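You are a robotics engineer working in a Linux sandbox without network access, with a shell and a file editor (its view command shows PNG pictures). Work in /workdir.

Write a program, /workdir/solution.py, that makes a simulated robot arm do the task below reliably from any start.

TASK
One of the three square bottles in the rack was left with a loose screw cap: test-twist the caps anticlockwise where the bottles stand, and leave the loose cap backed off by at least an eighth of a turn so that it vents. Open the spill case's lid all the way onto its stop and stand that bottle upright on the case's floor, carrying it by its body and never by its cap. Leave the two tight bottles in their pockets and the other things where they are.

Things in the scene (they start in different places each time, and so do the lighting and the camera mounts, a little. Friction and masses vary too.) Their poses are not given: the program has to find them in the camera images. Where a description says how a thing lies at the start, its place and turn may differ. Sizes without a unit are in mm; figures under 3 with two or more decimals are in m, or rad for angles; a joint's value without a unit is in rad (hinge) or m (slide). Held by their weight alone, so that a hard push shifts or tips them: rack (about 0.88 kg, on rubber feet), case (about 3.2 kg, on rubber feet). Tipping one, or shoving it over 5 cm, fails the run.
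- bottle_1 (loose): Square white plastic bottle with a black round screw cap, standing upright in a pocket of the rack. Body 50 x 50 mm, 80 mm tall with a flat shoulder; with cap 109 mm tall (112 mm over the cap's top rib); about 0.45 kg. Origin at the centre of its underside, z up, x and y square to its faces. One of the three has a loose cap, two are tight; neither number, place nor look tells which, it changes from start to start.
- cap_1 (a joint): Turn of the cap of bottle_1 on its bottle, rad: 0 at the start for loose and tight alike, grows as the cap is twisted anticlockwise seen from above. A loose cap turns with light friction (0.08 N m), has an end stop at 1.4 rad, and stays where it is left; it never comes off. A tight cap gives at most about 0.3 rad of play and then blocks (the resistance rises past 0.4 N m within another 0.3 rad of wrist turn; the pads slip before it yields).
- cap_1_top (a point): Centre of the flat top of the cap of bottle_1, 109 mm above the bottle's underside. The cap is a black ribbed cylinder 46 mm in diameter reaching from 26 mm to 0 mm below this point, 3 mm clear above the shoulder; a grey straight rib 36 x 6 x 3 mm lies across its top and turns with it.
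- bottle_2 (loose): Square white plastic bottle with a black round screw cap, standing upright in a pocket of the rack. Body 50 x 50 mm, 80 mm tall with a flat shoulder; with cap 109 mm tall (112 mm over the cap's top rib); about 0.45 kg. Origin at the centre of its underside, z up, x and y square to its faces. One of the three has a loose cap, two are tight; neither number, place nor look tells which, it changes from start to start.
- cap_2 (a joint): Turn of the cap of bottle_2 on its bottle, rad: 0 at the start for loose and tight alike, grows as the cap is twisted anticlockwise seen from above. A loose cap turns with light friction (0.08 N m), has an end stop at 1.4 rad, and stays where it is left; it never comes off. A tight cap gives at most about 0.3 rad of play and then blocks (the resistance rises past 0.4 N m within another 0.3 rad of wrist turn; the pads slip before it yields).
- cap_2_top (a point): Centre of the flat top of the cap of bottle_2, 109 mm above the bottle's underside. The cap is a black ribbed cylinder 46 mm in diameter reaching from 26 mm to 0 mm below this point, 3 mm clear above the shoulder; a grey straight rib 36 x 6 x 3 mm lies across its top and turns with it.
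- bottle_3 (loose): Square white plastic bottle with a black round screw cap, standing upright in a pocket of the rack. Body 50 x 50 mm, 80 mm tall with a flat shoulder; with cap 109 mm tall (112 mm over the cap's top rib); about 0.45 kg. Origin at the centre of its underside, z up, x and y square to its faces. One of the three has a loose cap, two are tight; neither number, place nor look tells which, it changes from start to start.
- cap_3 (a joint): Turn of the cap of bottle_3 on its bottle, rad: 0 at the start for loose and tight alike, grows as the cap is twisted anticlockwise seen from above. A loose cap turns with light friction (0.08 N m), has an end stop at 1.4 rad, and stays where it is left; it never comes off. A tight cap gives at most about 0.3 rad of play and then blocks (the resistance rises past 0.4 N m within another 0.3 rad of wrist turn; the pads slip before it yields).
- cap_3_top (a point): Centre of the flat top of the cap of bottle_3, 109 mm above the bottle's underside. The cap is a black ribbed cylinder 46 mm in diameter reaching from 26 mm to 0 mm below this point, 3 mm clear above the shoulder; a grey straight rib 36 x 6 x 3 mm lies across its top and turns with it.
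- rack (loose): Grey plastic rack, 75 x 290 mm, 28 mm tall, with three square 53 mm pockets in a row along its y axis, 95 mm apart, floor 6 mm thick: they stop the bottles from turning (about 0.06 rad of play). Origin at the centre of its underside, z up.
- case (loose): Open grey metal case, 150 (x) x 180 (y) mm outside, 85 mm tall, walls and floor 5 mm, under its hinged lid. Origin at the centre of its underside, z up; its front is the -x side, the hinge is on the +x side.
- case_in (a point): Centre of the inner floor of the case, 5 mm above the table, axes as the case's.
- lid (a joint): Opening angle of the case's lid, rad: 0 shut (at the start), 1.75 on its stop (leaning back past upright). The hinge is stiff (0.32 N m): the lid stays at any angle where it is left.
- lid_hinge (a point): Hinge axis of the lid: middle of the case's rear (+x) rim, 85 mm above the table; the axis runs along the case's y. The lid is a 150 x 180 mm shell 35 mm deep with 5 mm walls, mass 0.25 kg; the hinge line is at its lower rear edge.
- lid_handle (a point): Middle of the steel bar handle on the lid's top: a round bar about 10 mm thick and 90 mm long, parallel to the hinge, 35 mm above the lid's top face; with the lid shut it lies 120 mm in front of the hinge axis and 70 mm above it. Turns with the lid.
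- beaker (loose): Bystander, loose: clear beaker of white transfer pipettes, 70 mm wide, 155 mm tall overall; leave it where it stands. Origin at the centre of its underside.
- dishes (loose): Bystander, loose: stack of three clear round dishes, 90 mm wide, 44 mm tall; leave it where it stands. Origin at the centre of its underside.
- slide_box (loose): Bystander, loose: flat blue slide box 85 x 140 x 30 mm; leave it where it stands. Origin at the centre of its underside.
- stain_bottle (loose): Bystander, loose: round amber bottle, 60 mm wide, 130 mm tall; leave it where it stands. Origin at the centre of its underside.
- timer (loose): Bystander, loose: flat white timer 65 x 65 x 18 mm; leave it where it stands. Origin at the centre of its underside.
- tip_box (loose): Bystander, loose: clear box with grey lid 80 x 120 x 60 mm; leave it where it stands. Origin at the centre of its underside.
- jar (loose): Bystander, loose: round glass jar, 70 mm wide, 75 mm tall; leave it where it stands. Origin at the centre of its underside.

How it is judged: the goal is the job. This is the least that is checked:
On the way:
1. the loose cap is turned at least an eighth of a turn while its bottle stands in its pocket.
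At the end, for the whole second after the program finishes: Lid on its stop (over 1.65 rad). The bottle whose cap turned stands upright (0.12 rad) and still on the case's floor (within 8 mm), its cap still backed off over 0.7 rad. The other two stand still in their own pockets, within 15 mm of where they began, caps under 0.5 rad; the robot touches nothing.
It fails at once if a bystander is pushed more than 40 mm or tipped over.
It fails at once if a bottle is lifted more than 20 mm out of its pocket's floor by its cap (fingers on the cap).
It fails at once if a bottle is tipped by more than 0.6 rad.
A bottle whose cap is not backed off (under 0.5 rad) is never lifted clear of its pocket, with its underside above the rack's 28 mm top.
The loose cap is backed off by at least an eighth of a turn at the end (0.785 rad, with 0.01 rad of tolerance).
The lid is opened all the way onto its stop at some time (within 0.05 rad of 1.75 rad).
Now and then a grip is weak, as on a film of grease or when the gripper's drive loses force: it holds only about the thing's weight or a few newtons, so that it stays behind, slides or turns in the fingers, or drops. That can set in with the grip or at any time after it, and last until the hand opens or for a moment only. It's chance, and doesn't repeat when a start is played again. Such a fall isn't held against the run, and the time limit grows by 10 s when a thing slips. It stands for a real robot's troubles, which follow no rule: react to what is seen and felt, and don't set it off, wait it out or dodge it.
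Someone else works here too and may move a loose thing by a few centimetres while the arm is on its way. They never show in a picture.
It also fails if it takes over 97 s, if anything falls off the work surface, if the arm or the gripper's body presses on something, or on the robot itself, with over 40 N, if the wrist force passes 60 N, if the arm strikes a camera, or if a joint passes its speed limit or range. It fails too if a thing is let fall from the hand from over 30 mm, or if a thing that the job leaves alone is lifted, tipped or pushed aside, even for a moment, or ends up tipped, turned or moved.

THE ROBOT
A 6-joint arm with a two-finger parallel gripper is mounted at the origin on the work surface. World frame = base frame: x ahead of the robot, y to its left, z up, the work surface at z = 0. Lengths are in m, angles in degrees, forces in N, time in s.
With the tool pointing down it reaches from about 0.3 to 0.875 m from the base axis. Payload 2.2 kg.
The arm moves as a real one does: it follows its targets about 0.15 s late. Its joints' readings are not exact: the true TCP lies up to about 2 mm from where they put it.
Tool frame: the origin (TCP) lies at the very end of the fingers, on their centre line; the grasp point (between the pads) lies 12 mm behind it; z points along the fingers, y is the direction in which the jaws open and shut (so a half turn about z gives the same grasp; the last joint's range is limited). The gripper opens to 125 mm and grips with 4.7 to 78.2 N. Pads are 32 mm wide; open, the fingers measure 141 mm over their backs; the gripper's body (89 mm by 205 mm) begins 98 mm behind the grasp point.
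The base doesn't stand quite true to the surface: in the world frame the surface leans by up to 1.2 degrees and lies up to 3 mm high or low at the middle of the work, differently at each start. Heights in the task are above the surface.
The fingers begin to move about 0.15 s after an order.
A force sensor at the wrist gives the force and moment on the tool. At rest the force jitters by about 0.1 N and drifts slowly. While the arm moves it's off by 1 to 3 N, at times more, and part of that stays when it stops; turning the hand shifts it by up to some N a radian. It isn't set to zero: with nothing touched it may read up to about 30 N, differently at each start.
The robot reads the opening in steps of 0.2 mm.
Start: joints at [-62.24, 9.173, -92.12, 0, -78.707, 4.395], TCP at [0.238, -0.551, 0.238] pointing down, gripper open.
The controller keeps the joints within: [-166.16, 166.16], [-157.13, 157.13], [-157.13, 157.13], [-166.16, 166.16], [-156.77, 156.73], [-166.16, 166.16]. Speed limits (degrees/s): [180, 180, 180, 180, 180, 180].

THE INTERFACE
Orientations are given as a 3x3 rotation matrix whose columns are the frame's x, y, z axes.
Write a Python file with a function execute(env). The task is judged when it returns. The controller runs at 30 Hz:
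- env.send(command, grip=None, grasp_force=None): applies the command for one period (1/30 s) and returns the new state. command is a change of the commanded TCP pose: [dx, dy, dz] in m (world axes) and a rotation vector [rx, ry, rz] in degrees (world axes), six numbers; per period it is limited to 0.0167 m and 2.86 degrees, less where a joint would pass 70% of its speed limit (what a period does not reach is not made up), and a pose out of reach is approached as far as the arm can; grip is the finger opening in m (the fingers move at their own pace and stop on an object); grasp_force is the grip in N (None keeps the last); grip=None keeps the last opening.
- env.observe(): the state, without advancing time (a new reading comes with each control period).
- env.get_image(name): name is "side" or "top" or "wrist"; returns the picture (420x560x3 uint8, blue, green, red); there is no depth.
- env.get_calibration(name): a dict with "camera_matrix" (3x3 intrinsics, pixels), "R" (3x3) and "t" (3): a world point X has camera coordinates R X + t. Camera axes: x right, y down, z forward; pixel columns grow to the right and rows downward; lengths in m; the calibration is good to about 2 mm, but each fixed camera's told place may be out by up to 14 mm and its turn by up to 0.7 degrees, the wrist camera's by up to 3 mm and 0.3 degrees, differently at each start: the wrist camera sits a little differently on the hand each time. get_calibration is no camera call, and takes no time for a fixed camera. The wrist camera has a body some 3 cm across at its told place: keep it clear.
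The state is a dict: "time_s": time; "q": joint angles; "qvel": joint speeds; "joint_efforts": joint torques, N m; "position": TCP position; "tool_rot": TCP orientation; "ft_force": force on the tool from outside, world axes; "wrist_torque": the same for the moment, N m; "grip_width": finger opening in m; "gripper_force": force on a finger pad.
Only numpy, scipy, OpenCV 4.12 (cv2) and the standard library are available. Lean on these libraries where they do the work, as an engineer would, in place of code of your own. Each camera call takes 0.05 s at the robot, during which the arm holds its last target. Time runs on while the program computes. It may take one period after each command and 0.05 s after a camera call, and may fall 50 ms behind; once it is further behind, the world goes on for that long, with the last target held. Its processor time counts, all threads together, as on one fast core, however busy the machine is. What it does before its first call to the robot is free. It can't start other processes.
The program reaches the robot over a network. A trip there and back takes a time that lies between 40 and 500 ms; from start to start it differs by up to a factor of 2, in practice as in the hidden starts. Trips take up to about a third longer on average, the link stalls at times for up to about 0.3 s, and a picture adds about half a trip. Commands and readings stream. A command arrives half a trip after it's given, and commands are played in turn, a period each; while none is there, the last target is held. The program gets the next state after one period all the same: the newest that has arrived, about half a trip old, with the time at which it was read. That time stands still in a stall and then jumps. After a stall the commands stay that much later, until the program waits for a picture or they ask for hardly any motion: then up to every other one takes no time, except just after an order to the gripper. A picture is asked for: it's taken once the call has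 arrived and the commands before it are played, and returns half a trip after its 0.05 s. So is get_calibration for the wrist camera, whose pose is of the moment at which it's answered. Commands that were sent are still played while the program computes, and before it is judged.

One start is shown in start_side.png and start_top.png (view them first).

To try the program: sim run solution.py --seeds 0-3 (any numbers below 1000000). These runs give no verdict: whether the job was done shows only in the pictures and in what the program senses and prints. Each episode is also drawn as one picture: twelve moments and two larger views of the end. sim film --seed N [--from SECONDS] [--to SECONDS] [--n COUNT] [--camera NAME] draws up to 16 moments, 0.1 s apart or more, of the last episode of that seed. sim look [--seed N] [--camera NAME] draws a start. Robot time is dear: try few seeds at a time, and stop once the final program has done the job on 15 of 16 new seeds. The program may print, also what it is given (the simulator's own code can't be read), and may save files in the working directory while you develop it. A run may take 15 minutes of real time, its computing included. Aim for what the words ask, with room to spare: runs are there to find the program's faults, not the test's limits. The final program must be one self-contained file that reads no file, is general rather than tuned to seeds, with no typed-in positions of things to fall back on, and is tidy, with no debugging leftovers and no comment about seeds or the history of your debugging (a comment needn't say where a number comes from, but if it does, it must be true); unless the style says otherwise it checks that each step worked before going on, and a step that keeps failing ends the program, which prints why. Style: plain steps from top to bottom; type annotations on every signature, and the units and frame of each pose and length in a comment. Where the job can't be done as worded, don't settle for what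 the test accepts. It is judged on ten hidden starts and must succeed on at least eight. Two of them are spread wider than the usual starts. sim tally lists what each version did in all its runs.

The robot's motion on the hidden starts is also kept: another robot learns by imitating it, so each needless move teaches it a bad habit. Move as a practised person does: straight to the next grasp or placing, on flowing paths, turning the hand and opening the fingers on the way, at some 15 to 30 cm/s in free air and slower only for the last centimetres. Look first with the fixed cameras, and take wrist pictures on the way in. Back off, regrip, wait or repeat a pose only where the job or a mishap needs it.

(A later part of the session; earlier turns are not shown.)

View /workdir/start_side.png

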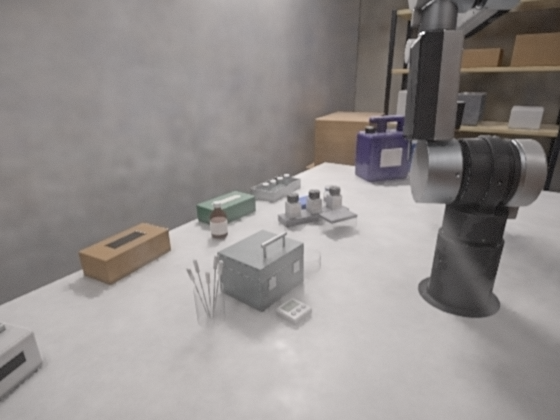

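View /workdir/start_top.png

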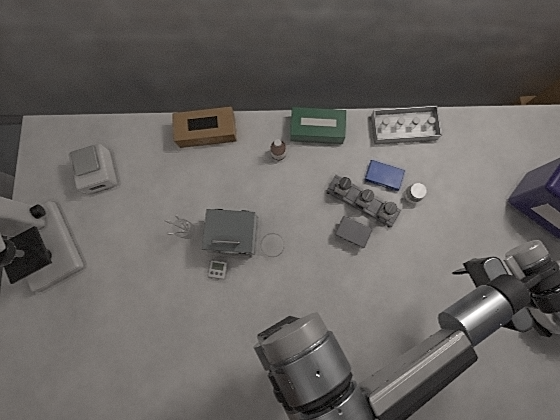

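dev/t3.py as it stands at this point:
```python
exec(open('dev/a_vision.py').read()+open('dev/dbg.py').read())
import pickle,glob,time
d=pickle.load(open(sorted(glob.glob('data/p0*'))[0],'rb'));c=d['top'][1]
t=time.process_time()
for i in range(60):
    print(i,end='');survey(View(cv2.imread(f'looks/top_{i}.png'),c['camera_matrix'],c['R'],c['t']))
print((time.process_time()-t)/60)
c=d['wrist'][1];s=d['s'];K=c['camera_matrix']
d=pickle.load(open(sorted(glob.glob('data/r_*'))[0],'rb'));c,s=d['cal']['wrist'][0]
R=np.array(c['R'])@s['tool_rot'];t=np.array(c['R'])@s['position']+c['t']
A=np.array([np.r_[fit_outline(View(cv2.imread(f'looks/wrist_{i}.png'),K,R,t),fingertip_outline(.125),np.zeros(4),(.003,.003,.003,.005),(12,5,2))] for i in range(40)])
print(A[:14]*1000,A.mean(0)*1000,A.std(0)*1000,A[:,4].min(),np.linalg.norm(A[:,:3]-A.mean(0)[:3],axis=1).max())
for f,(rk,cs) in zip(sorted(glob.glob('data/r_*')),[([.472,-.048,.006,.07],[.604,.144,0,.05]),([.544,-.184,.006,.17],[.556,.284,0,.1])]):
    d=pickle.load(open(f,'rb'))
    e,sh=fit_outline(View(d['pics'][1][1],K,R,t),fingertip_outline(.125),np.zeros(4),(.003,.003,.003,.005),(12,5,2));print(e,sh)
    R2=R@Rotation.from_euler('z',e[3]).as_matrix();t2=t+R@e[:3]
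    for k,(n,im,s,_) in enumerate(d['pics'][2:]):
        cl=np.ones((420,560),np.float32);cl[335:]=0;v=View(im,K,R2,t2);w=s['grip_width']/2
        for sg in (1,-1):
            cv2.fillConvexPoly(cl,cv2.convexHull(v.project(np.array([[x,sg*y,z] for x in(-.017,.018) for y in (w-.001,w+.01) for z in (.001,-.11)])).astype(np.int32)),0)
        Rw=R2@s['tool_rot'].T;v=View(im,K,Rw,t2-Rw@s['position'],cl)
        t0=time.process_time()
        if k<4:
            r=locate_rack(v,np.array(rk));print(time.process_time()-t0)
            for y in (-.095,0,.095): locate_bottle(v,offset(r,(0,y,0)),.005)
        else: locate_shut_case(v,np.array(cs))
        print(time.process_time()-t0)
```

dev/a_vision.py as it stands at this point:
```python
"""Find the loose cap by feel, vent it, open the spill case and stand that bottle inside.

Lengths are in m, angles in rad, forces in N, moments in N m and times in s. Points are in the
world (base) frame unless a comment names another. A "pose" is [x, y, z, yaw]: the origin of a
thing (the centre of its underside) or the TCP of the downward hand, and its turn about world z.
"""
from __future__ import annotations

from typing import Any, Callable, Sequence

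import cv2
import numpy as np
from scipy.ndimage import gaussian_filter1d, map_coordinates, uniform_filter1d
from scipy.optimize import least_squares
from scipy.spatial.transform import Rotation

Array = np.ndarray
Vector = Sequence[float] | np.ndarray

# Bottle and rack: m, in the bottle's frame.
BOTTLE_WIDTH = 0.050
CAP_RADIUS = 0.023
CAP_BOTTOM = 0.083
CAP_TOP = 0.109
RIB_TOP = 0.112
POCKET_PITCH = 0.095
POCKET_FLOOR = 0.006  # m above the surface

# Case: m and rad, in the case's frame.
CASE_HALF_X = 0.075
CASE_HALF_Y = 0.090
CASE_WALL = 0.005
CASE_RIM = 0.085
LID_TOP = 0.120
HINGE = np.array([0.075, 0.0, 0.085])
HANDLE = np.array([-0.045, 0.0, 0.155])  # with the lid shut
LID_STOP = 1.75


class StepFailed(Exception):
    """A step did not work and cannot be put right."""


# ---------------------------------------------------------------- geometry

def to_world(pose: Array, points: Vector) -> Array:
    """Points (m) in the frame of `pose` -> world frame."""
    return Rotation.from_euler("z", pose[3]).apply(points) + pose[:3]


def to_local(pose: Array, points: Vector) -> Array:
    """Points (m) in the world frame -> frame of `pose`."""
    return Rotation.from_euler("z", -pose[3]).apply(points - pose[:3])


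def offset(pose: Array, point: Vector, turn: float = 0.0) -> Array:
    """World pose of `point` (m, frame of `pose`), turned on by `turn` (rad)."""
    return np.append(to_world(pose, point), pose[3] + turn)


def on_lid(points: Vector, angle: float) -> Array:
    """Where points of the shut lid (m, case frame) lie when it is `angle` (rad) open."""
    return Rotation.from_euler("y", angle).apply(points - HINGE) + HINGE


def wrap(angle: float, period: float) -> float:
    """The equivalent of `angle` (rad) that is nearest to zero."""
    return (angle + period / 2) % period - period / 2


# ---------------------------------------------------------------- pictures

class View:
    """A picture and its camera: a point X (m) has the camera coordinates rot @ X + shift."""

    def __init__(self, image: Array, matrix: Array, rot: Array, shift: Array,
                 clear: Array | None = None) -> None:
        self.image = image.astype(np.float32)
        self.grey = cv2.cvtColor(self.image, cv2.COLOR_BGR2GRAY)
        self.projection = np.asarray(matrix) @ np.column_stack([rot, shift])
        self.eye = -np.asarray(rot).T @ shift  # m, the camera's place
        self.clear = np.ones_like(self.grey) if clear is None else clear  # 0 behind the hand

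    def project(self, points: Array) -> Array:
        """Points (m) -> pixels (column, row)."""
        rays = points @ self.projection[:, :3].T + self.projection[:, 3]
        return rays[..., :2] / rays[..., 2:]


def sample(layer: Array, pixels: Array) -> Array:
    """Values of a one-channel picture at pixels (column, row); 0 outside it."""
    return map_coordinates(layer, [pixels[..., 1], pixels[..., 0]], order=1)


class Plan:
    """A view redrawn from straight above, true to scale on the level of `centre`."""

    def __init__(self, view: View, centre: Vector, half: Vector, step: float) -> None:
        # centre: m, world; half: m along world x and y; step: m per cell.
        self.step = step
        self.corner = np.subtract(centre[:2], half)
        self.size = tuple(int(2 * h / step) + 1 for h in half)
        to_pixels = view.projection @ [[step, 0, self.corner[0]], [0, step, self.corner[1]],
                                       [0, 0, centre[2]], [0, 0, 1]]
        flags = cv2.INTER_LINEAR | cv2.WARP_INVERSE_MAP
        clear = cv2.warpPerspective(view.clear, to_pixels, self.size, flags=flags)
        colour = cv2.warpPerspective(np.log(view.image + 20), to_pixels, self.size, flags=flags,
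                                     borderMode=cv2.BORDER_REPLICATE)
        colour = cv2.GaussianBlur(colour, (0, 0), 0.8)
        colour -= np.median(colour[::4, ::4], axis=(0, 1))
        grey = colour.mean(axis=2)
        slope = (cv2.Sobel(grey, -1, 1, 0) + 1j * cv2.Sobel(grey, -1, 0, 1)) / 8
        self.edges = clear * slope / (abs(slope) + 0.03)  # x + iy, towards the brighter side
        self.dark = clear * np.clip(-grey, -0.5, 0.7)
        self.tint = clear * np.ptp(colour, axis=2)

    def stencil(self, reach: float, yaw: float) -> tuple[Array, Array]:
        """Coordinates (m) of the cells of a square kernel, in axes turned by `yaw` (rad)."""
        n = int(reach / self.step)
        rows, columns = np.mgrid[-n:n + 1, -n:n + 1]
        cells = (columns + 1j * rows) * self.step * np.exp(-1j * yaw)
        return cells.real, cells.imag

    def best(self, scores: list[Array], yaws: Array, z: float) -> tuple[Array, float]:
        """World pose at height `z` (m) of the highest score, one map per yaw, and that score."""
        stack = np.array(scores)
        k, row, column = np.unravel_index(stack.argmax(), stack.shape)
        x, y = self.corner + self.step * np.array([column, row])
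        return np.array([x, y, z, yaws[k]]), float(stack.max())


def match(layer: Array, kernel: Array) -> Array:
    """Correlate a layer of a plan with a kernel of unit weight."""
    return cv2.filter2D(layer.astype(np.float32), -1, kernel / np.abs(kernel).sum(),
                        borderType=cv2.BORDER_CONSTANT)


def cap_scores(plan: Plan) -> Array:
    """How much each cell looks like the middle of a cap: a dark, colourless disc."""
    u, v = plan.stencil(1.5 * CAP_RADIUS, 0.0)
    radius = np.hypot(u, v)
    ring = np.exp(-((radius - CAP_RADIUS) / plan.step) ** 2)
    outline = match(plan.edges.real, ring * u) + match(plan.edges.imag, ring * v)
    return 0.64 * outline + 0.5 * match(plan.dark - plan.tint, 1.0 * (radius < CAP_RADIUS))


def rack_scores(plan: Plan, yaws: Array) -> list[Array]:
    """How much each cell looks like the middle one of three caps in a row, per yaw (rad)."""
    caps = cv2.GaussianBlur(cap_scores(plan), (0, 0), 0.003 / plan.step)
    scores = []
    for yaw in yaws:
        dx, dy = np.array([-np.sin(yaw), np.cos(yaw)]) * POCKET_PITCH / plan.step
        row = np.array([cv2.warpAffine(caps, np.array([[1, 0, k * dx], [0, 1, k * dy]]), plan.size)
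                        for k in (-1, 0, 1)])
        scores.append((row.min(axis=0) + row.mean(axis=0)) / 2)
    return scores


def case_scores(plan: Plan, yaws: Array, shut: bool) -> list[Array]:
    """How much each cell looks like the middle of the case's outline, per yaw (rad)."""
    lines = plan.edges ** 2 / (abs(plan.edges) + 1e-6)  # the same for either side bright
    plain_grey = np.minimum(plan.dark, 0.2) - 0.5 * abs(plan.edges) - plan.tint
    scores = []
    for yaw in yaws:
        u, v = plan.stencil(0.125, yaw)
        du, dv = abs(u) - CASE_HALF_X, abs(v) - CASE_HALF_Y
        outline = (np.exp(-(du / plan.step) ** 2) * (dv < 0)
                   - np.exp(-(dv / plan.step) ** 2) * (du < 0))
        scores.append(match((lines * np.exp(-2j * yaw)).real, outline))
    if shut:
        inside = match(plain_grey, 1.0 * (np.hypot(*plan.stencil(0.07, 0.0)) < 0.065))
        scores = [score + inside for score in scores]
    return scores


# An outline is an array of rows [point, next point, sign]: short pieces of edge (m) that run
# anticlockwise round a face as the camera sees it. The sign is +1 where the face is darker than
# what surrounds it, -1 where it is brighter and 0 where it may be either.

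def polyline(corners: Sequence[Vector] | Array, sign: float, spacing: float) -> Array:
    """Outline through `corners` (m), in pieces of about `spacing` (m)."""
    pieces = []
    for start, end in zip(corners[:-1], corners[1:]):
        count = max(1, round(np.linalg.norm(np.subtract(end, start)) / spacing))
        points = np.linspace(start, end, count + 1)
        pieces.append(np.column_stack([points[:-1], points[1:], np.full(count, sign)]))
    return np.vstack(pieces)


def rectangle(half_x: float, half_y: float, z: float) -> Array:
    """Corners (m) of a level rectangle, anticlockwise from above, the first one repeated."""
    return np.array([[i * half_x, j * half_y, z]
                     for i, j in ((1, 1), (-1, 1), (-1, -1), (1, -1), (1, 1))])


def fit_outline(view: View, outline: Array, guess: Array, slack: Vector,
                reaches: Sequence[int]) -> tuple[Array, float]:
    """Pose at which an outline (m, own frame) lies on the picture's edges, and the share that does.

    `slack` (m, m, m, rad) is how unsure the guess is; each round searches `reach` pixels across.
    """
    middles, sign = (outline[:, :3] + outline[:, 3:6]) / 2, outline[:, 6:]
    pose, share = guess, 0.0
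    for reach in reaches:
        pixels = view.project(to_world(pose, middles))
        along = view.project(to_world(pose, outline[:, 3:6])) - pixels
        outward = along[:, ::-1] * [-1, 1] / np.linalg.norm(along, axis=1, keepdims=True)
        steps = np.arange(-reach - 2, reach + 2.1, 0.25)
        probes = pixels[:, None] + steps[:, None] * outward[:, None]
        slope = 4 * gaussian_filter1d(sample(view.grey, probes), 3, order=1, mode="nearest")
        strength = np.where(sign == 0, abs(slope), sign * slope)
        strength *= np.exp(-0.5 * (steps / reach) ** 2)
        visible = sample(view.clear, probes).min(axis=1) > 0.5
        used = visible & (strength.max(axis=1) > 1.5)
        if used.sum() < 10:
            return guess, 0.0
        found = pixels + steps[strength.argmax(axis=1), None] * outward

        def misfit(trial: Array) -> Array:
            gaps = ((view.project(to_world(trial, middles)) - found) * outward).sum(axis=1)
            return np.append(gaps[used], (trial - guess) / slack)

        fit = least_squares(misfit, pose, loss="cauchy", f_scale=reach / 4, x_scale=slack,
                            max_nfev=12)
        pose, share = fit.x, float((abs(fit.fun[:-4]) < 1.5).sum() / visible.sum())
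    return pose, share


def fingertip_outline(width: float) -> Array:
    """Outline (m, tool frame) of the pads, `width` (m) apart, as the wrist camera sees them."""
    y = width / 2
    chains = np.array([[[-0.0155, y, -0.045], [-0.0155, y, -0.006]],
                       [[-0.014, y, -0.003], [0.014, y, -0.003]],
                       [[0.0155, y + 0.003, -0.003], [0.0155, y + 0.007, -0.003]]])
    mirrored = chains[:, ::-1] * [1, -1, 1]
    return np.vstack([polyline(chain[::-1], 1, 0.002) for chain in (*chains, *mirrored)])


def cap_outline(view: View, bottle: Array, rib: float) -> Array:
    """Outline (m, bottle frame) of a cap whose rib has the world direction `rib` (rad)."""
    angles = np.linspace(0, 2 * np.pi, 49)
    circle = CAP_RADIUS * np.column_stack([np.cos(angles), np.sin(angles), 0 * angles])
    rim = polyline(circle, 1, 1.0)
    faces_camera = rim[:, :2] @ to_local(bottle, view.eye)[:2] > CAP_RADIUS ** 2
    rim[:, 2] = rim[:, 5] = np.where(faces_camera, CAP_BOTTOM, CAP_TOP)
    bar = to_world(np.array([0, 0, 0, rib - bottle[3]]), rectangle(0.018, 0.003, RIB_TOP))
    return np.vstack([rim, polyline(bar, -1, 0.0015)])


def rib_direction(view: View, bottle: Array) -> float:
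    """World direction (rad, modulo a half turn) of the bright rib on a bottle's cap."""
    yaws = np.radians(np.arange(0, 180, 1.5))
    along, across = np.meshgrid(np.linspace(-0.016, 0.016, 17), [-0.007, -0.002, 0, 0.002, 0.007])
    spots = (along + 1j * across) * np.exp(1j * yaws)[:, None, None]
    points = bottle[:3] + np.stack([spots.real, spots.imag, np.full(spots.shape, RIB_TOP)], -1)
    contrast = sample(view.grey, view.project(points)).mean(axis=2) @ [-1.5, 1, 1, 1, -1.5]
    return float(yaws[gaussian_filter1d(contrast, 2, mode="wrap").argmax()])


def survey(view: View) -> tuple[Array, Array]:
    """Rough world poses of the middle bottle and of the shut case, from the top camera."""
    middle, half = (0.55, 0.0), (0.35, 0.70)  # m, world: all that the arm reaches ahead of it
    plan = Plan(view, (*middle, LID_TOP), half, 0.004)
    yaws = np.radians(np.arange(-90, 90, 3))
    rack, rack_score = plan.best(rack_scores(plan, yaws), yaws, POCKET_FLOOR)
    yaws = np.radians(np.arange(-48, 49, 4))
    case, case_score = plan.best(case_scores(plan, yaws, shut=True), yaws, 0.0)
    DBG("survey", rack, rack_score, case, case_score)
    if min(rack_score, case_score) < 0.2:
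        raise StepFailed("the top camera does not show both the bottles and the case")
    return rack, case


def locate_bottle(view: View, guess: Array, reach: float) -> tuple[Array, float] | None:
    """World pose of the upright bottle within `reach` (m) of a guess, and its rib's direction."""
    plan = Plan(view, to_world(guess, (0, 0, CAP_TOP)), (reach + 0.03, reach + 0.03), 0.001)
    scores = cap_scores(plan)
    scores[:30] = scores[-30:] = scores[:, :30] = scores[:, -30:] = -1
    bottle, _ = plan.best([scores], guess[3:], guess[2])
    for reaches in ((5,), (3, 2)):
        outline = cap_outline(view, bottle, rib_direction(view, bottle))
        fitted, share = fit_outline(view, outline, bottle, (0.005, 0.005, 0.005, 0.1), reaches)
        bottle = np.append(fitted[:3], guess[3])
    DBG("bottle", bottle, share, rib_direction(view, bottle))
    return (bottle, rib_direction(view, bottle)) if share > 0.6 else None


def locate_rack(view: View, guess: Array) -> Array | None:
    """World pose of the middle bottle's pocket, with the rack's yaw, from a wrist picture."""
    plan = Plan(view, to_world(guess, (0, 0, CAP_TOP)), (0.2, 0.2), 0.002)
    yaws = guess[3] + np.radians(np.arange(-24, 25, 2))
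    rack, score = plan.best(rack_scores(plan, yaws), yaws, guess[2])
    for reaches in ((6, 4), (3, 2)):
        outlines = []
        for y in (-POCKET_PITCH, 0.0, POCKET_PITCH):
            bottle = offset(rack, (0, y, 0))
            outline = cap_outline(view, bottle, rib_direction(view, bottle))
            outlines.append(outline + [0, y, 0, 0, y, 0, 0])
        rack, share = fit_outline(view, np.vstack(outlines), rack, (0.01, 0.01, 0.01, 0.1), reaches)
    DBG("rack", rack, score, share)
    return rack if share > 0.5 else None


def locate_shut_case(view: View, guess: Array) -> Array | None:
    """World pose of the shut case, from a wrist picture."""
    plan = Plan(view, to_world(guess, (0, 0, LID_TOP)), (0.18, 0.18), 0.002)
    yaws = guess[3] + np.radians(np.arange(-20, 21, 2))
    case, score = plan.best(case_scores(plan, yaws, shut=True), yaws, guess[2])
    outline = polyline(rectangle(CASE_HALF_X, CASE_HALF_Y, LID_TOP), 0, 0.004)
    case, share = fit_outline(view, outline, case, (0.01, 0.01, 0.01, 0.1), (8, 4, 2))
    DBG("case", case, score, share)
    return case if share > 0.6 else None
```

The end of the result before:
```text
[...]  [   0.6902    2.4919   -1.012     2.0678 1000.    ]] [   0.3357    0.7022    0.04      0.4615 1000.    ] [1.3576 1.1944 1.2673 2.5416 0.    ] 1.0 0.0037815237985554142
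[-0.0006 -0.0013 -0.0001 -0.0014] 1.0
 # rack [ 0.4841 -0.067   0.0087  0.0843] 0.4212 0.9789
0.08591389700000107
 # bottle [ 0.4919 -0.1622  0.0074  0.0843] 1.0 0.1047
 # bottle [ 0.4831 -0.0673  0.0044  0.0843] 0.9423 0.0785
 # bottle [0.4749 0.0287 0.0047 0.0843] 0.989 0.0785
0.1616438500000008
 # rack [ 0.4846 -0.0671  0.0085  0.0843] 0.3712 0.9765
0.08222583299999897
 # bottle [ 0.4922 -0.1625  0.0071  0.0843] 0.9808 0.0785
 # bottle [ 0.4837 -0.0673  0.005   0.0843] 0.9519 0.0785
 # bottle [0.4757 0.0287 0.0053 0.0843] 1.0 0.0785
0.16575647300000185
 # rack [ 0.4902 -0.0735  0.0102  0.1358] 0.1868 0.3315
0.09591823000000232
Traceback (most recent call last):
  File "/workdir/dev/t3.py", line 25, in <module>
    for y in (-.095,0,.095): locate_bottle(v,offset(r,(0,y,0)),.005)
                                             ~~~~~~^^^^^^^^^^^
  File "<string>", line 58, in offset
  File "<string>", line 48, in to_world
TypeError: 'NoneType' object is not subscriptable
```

```bash
cd /workdir; python3 -c "
import cv2,numpy as np
ims=[cv2.resize(cv2.imread(f'looks/top_{i}.png')[140:270,160:420],None,fx=3.2,fy=3.2,interpolation=cv2.INTER_CUBIC) for i in (18,46,35,23,58,25,50,16)]
cv2.imwrite('m.png',np.vstack([np.hstack(ims[i:i+2]) for i in range(0,8,2)]))"
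```

View /workdir/m.png

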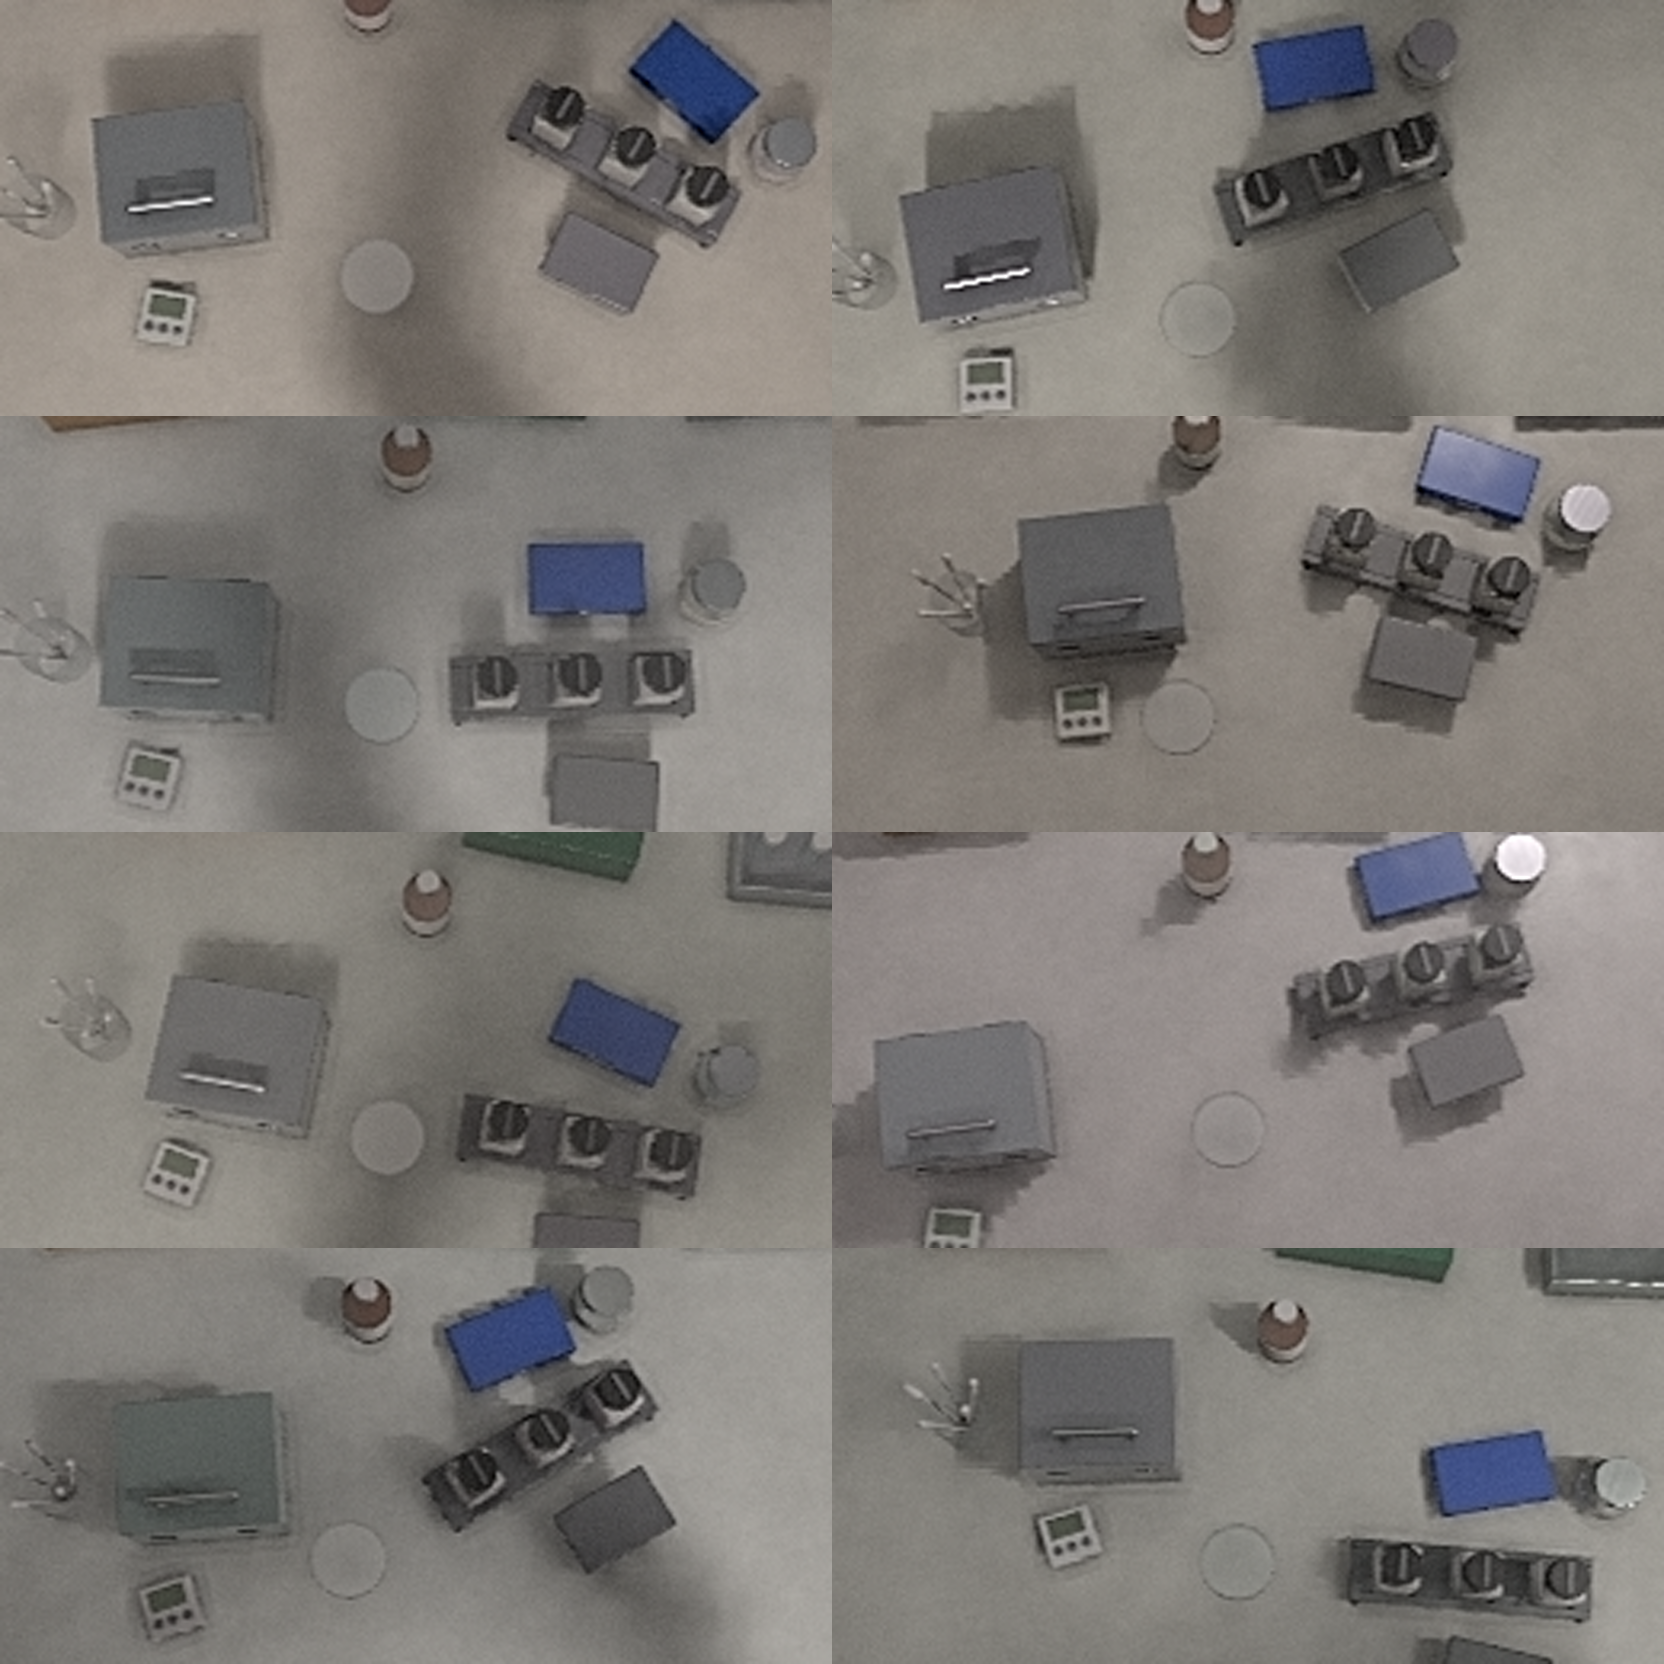

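```bash
cd /workdir; for s in $(seq 60 159); do f=$(sim look --seed $s --camera top | cut -d' ' -f2); mv $f looks/top_$s.png; done
python3 - <<'E'
s=open('dev/a_vision.py').read()
s=s.replace("""        self.dark = clear * np.clip(-grey, -0.5, 0.7)
""","""        brush = np.ones((2 * round(0.005 / step) + 1,) * 2, np.uint8)
        ground = cv2.morphologyEx(grey, cv2.MORPH_OPEN, brush)
        self.streak = clear * np.minimum(grey - ground, 0.15)  # thin and bright: rib, handle
        self.dark = clear * np.clip(-ground, -0.5, 0.7)
""")
s=s.replace('''a dark, colourless disc."""''','''a dark disc with a bright rib."""''')
s=s.replace("""    return 0.64 * outline + 0.5 * match(plan.dark - plan.tint, 1.0 * (radius < CAP_RADIUS))
""","""    disc = match(plan.dark - plan.tint, 1.0 * (radius < CAP_RADIUS))
    rib = match(plan.streak, 1.0 * (radius < 0.007))
    return 0.64 * outline + 0.4 * disc + 3.0 * rib
""")
a=s.index("def case_scores");b=s.index("# An outline is")
s=s[:a]+'''def case_scores(plan: Plan, yaws: Array) -> list[Array]:
    """How much each cell looks like the middle of the shut lid, per yaw (rad).

    The lid is a grey rectangle, plain at the rear and with the handle towards the front.
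    """
    lines = plan.edges ** 2 / (abs(plan.edges) + 1e-6)  # the same whichever side is brighter
    plain = np.minimum(plan.dark, 0.2) - 0.7 * abs(plan.edges) - np.maximum(plan.tint - 0.2, 0)
    scores = []
    for yaw in yaws:
        u, v = plan.stencil(0.125, yaw)
        du, dv = abs(u) - CASE_HALF_X, abs(v) - CASE_HALF_Y
        handle = np.exp(-((u - HANDLE[0] - 0.004) / 0.008) ** 2) * (abs(v) < 0.045)
        outline = (np.exp(-(du / plan.step) ** 2) * (dv < 0) + 200 * plan.step * handle
                   - np.exp(-(dv / plan.step) ** 2) * (du < 0))
        rear = 1.0 * ((u > -0.005) & (du < -0.012) & (dv < -0.012))
        scores.append(match((lines * np.exp(-2j * yaw)).real, outline) + match(plain, rear))
    return scores


'''+s[b:]
s=s.replace(", shut=True","")
open('dev/a_vision.py','w').write(s)
t=open('dev/t3.py').read()
a=t.index("t=time.process_time()\nfor");b=t.index("c=d['wrist']")
open('dev/t4.py','w').write(t[:a]+'''
def DBG(*a): pass
ob=Plan.best;M=[]
def best(s,sc,yaws,z):
    p,v=ob(s,sc,yaws,z);m=np.array(sc).max(0).astype(np.float32);ij=np.round((p[:2]-s.corner)/s.step).astype(int)
    cv2.circle(m,(int(ij[0]),int(ij[1])),9,0,-1);M.append((v,v-m.max()));return p,v
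Plan.best=best
t=time.process_time();A=[];ims=[]
for i in range(160):
    im=cv2.imread(f'looks/top_{i}.png');v=View(im,c['camera_matrix'],c['R'],c['t'])
    r,k=survey(v);A.append(np.r_[r,k])
    im=cv2.resize(im,None,fx=2,fy=2)
    cv2.polylines(im,[(2*v.project(to_world(k,rectangle(.075,.09,.12)))+1).astype(np.int32)],True,(0,0,255))
    for y in(-.095,0,.095): cv2.circle(im,tuple((2*v.project(to_world(r,(0,y,.109)))+1).astype(int).tolist()),3,(0,0,255),-1)
    ims.append(im[260:560,300:860])
print((time.process_time()-t)/160);M=np.array(M).reshape(-1,4);A=np.array(A);np.save('dev/layouts.npy',A)
np.set_printoptions(precision=3,suppress=True);print(M.min(0),A.min(0),A.max(0))
sel=[]
for j in (1,3):
    o=np.argsort(M[:,j])[:6];print(o,M[o,j]);sel+=list(o)
cv2.imwrite('m.png',np.vstack([np.hstack([ims[i] for i in sel[k:k+3]]) for k in range(0,12,3)]))
''')
t=t[:a]+t[b:]
t=t.replace("if k<4:","if k in (2,): continue\n        if k<4:")
open('dev/t3.py','w').write(t)
E
python3 dev/t4.py; python3 dev/t3.py | tail -52
```

View /workdir/m.png

```text
0.29810098281249997
[0.704 0.043 0.377 0.083] [ 0.4   -0.332  0.006 -0.89   0.44   0.08   0.    -0.279] [ 0.628 -0.044  0.006  0.628  0.652  0.376  0.     0.209]
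[110  84  53 102  16 134] [0.043 0.05  0.062 0.064 0.066 0.103]
[101  58  96  35 104 102] [0.083 0.111 0.125 0.14  0.144 0.163]
   1.00000000e+03]
 [ 1.48028642e+00  3.74904654e-01 -1.62574200e+00  5.56780033e-01
   1.00000000e+03]
 [ 6.90192809e-01  2.49186962e+00 -1.01197795e+00  2.06776241e+00
   1.00000000e+03]] [3.35673944e-01 7.02243201e-01 4.00099620e-02 4.61533641e-01
 1.00000000e+03] [1.35758633 1.19437223 1.26733134 2.54155867 0.        ] 1.0 0.0037815237985554142
[-6.09761490e-04 -1.31917475e-03 -6.33475305e-05 -1.37490785e-03] 1.0
 # rack [ 0.4841 -0.067   0.0087  0.0843] 0.6274 0.9789
0.07724048999999988
 # bottle [ 0.4918 -0.1623  0.0073  0.0843] 0.9888 0.1047
 # bottle [ 0.4831 -0.0673  0.0044  0.0843] 0.9423 0.0785
 # bottle [0.4749 0.0287 0.0047 0.0843] 0.989 0.0785
0.1484367459999998
 # rack [ 0.4846 -0.0671  0.0085  0.0843] 0.5739 0.9765
0.07768165500000013
 # bottle [ 0.4922 -0.1626  0.007   0.0843] 0.9808 0.0785
 # bottle [ 0.4837 -0.0673  0.005   0.0843] 0.9519 0.0785
 # bottle [0.4757 0.0287 0.0053 0.0843] 1.0 0.0785
0.152265447
 # rack [ 0.4826 -0.0666  0.0081  0.0856] 0.7415 0.9835
0.07566780600000023
 # bottle [ 0.4907 -0.1614  0.0074  0.0856] 0.9615 0.0785
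 # bottle [ 0.4826 -0.066   0.0041  0.0856] 0.9808 0.0785
 # bottle [0.4744 0.0304 0.0031 0.0856] 0.9896 0.0785
0.14630395300000032
 # case [0.6193 0.1291 0.0006 0.0433] 0.4359 1.0
0.15628230600000004
 # case [ 0.6196  0.1293 -0.0003  0.0446] 0.4479 0.9922
0.1556888700000001
[-0.0015  0.0014  0.0008  0.0037] 1.0
 # rack [ 0.5343 -0.1844  0.0034  0.1877] 0.578 0.9575
0.07926172099999995
 # bottle [ 0.5515 -0.2791  0.      0.1877] 1.0 0.1833
 # bottle [ 0.5338 -0.1844  0.0017  0.1877] 0.9519 0.1833
 # bottle [ 0.5221 -0.0976  0.0236  0.1877] 0.8462 0.3665
0.16040722000000018
 # rack [ 0.535  -0.1841  0.0043  0.1896] 0.7518 0.9709
0.07435339000000019
 # bottle [ 0.552  -0.2796 -0.0003  0.1896] 1.0 0.1833
 # bottle [ 0.5343 -0.1845  0.002   0.1896] 0.9615 0.2094
 # bottle [ 0.5157 -0.0895  0.0009  0.1896] 0.9674 0.1833
0.14732789699999982
 # rack [ 0.5323 -0.1832  0.0048  0.1878] 0.5888 0.9781
0.08121389599999995
 # bottle [ 0.5499 -0.2769 -0.0021  0.1878] 0.9712 0.1833
 # bottle [ 0.532  -0.1824  0.      0.1878] 0.9519 0.1833
 # bottle [ 0.514  -0.0873  0.0006  0.1878] 0.9683 0.1833
0.154332299
 # case [0.5393 0.2808 0.0044 0.1399] 0.4381 1.0
0.15413578900000013
 # case [0.5407 0.2799 0.0027 0.1365] 0.24 0.8571
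0.1565525990000003
```

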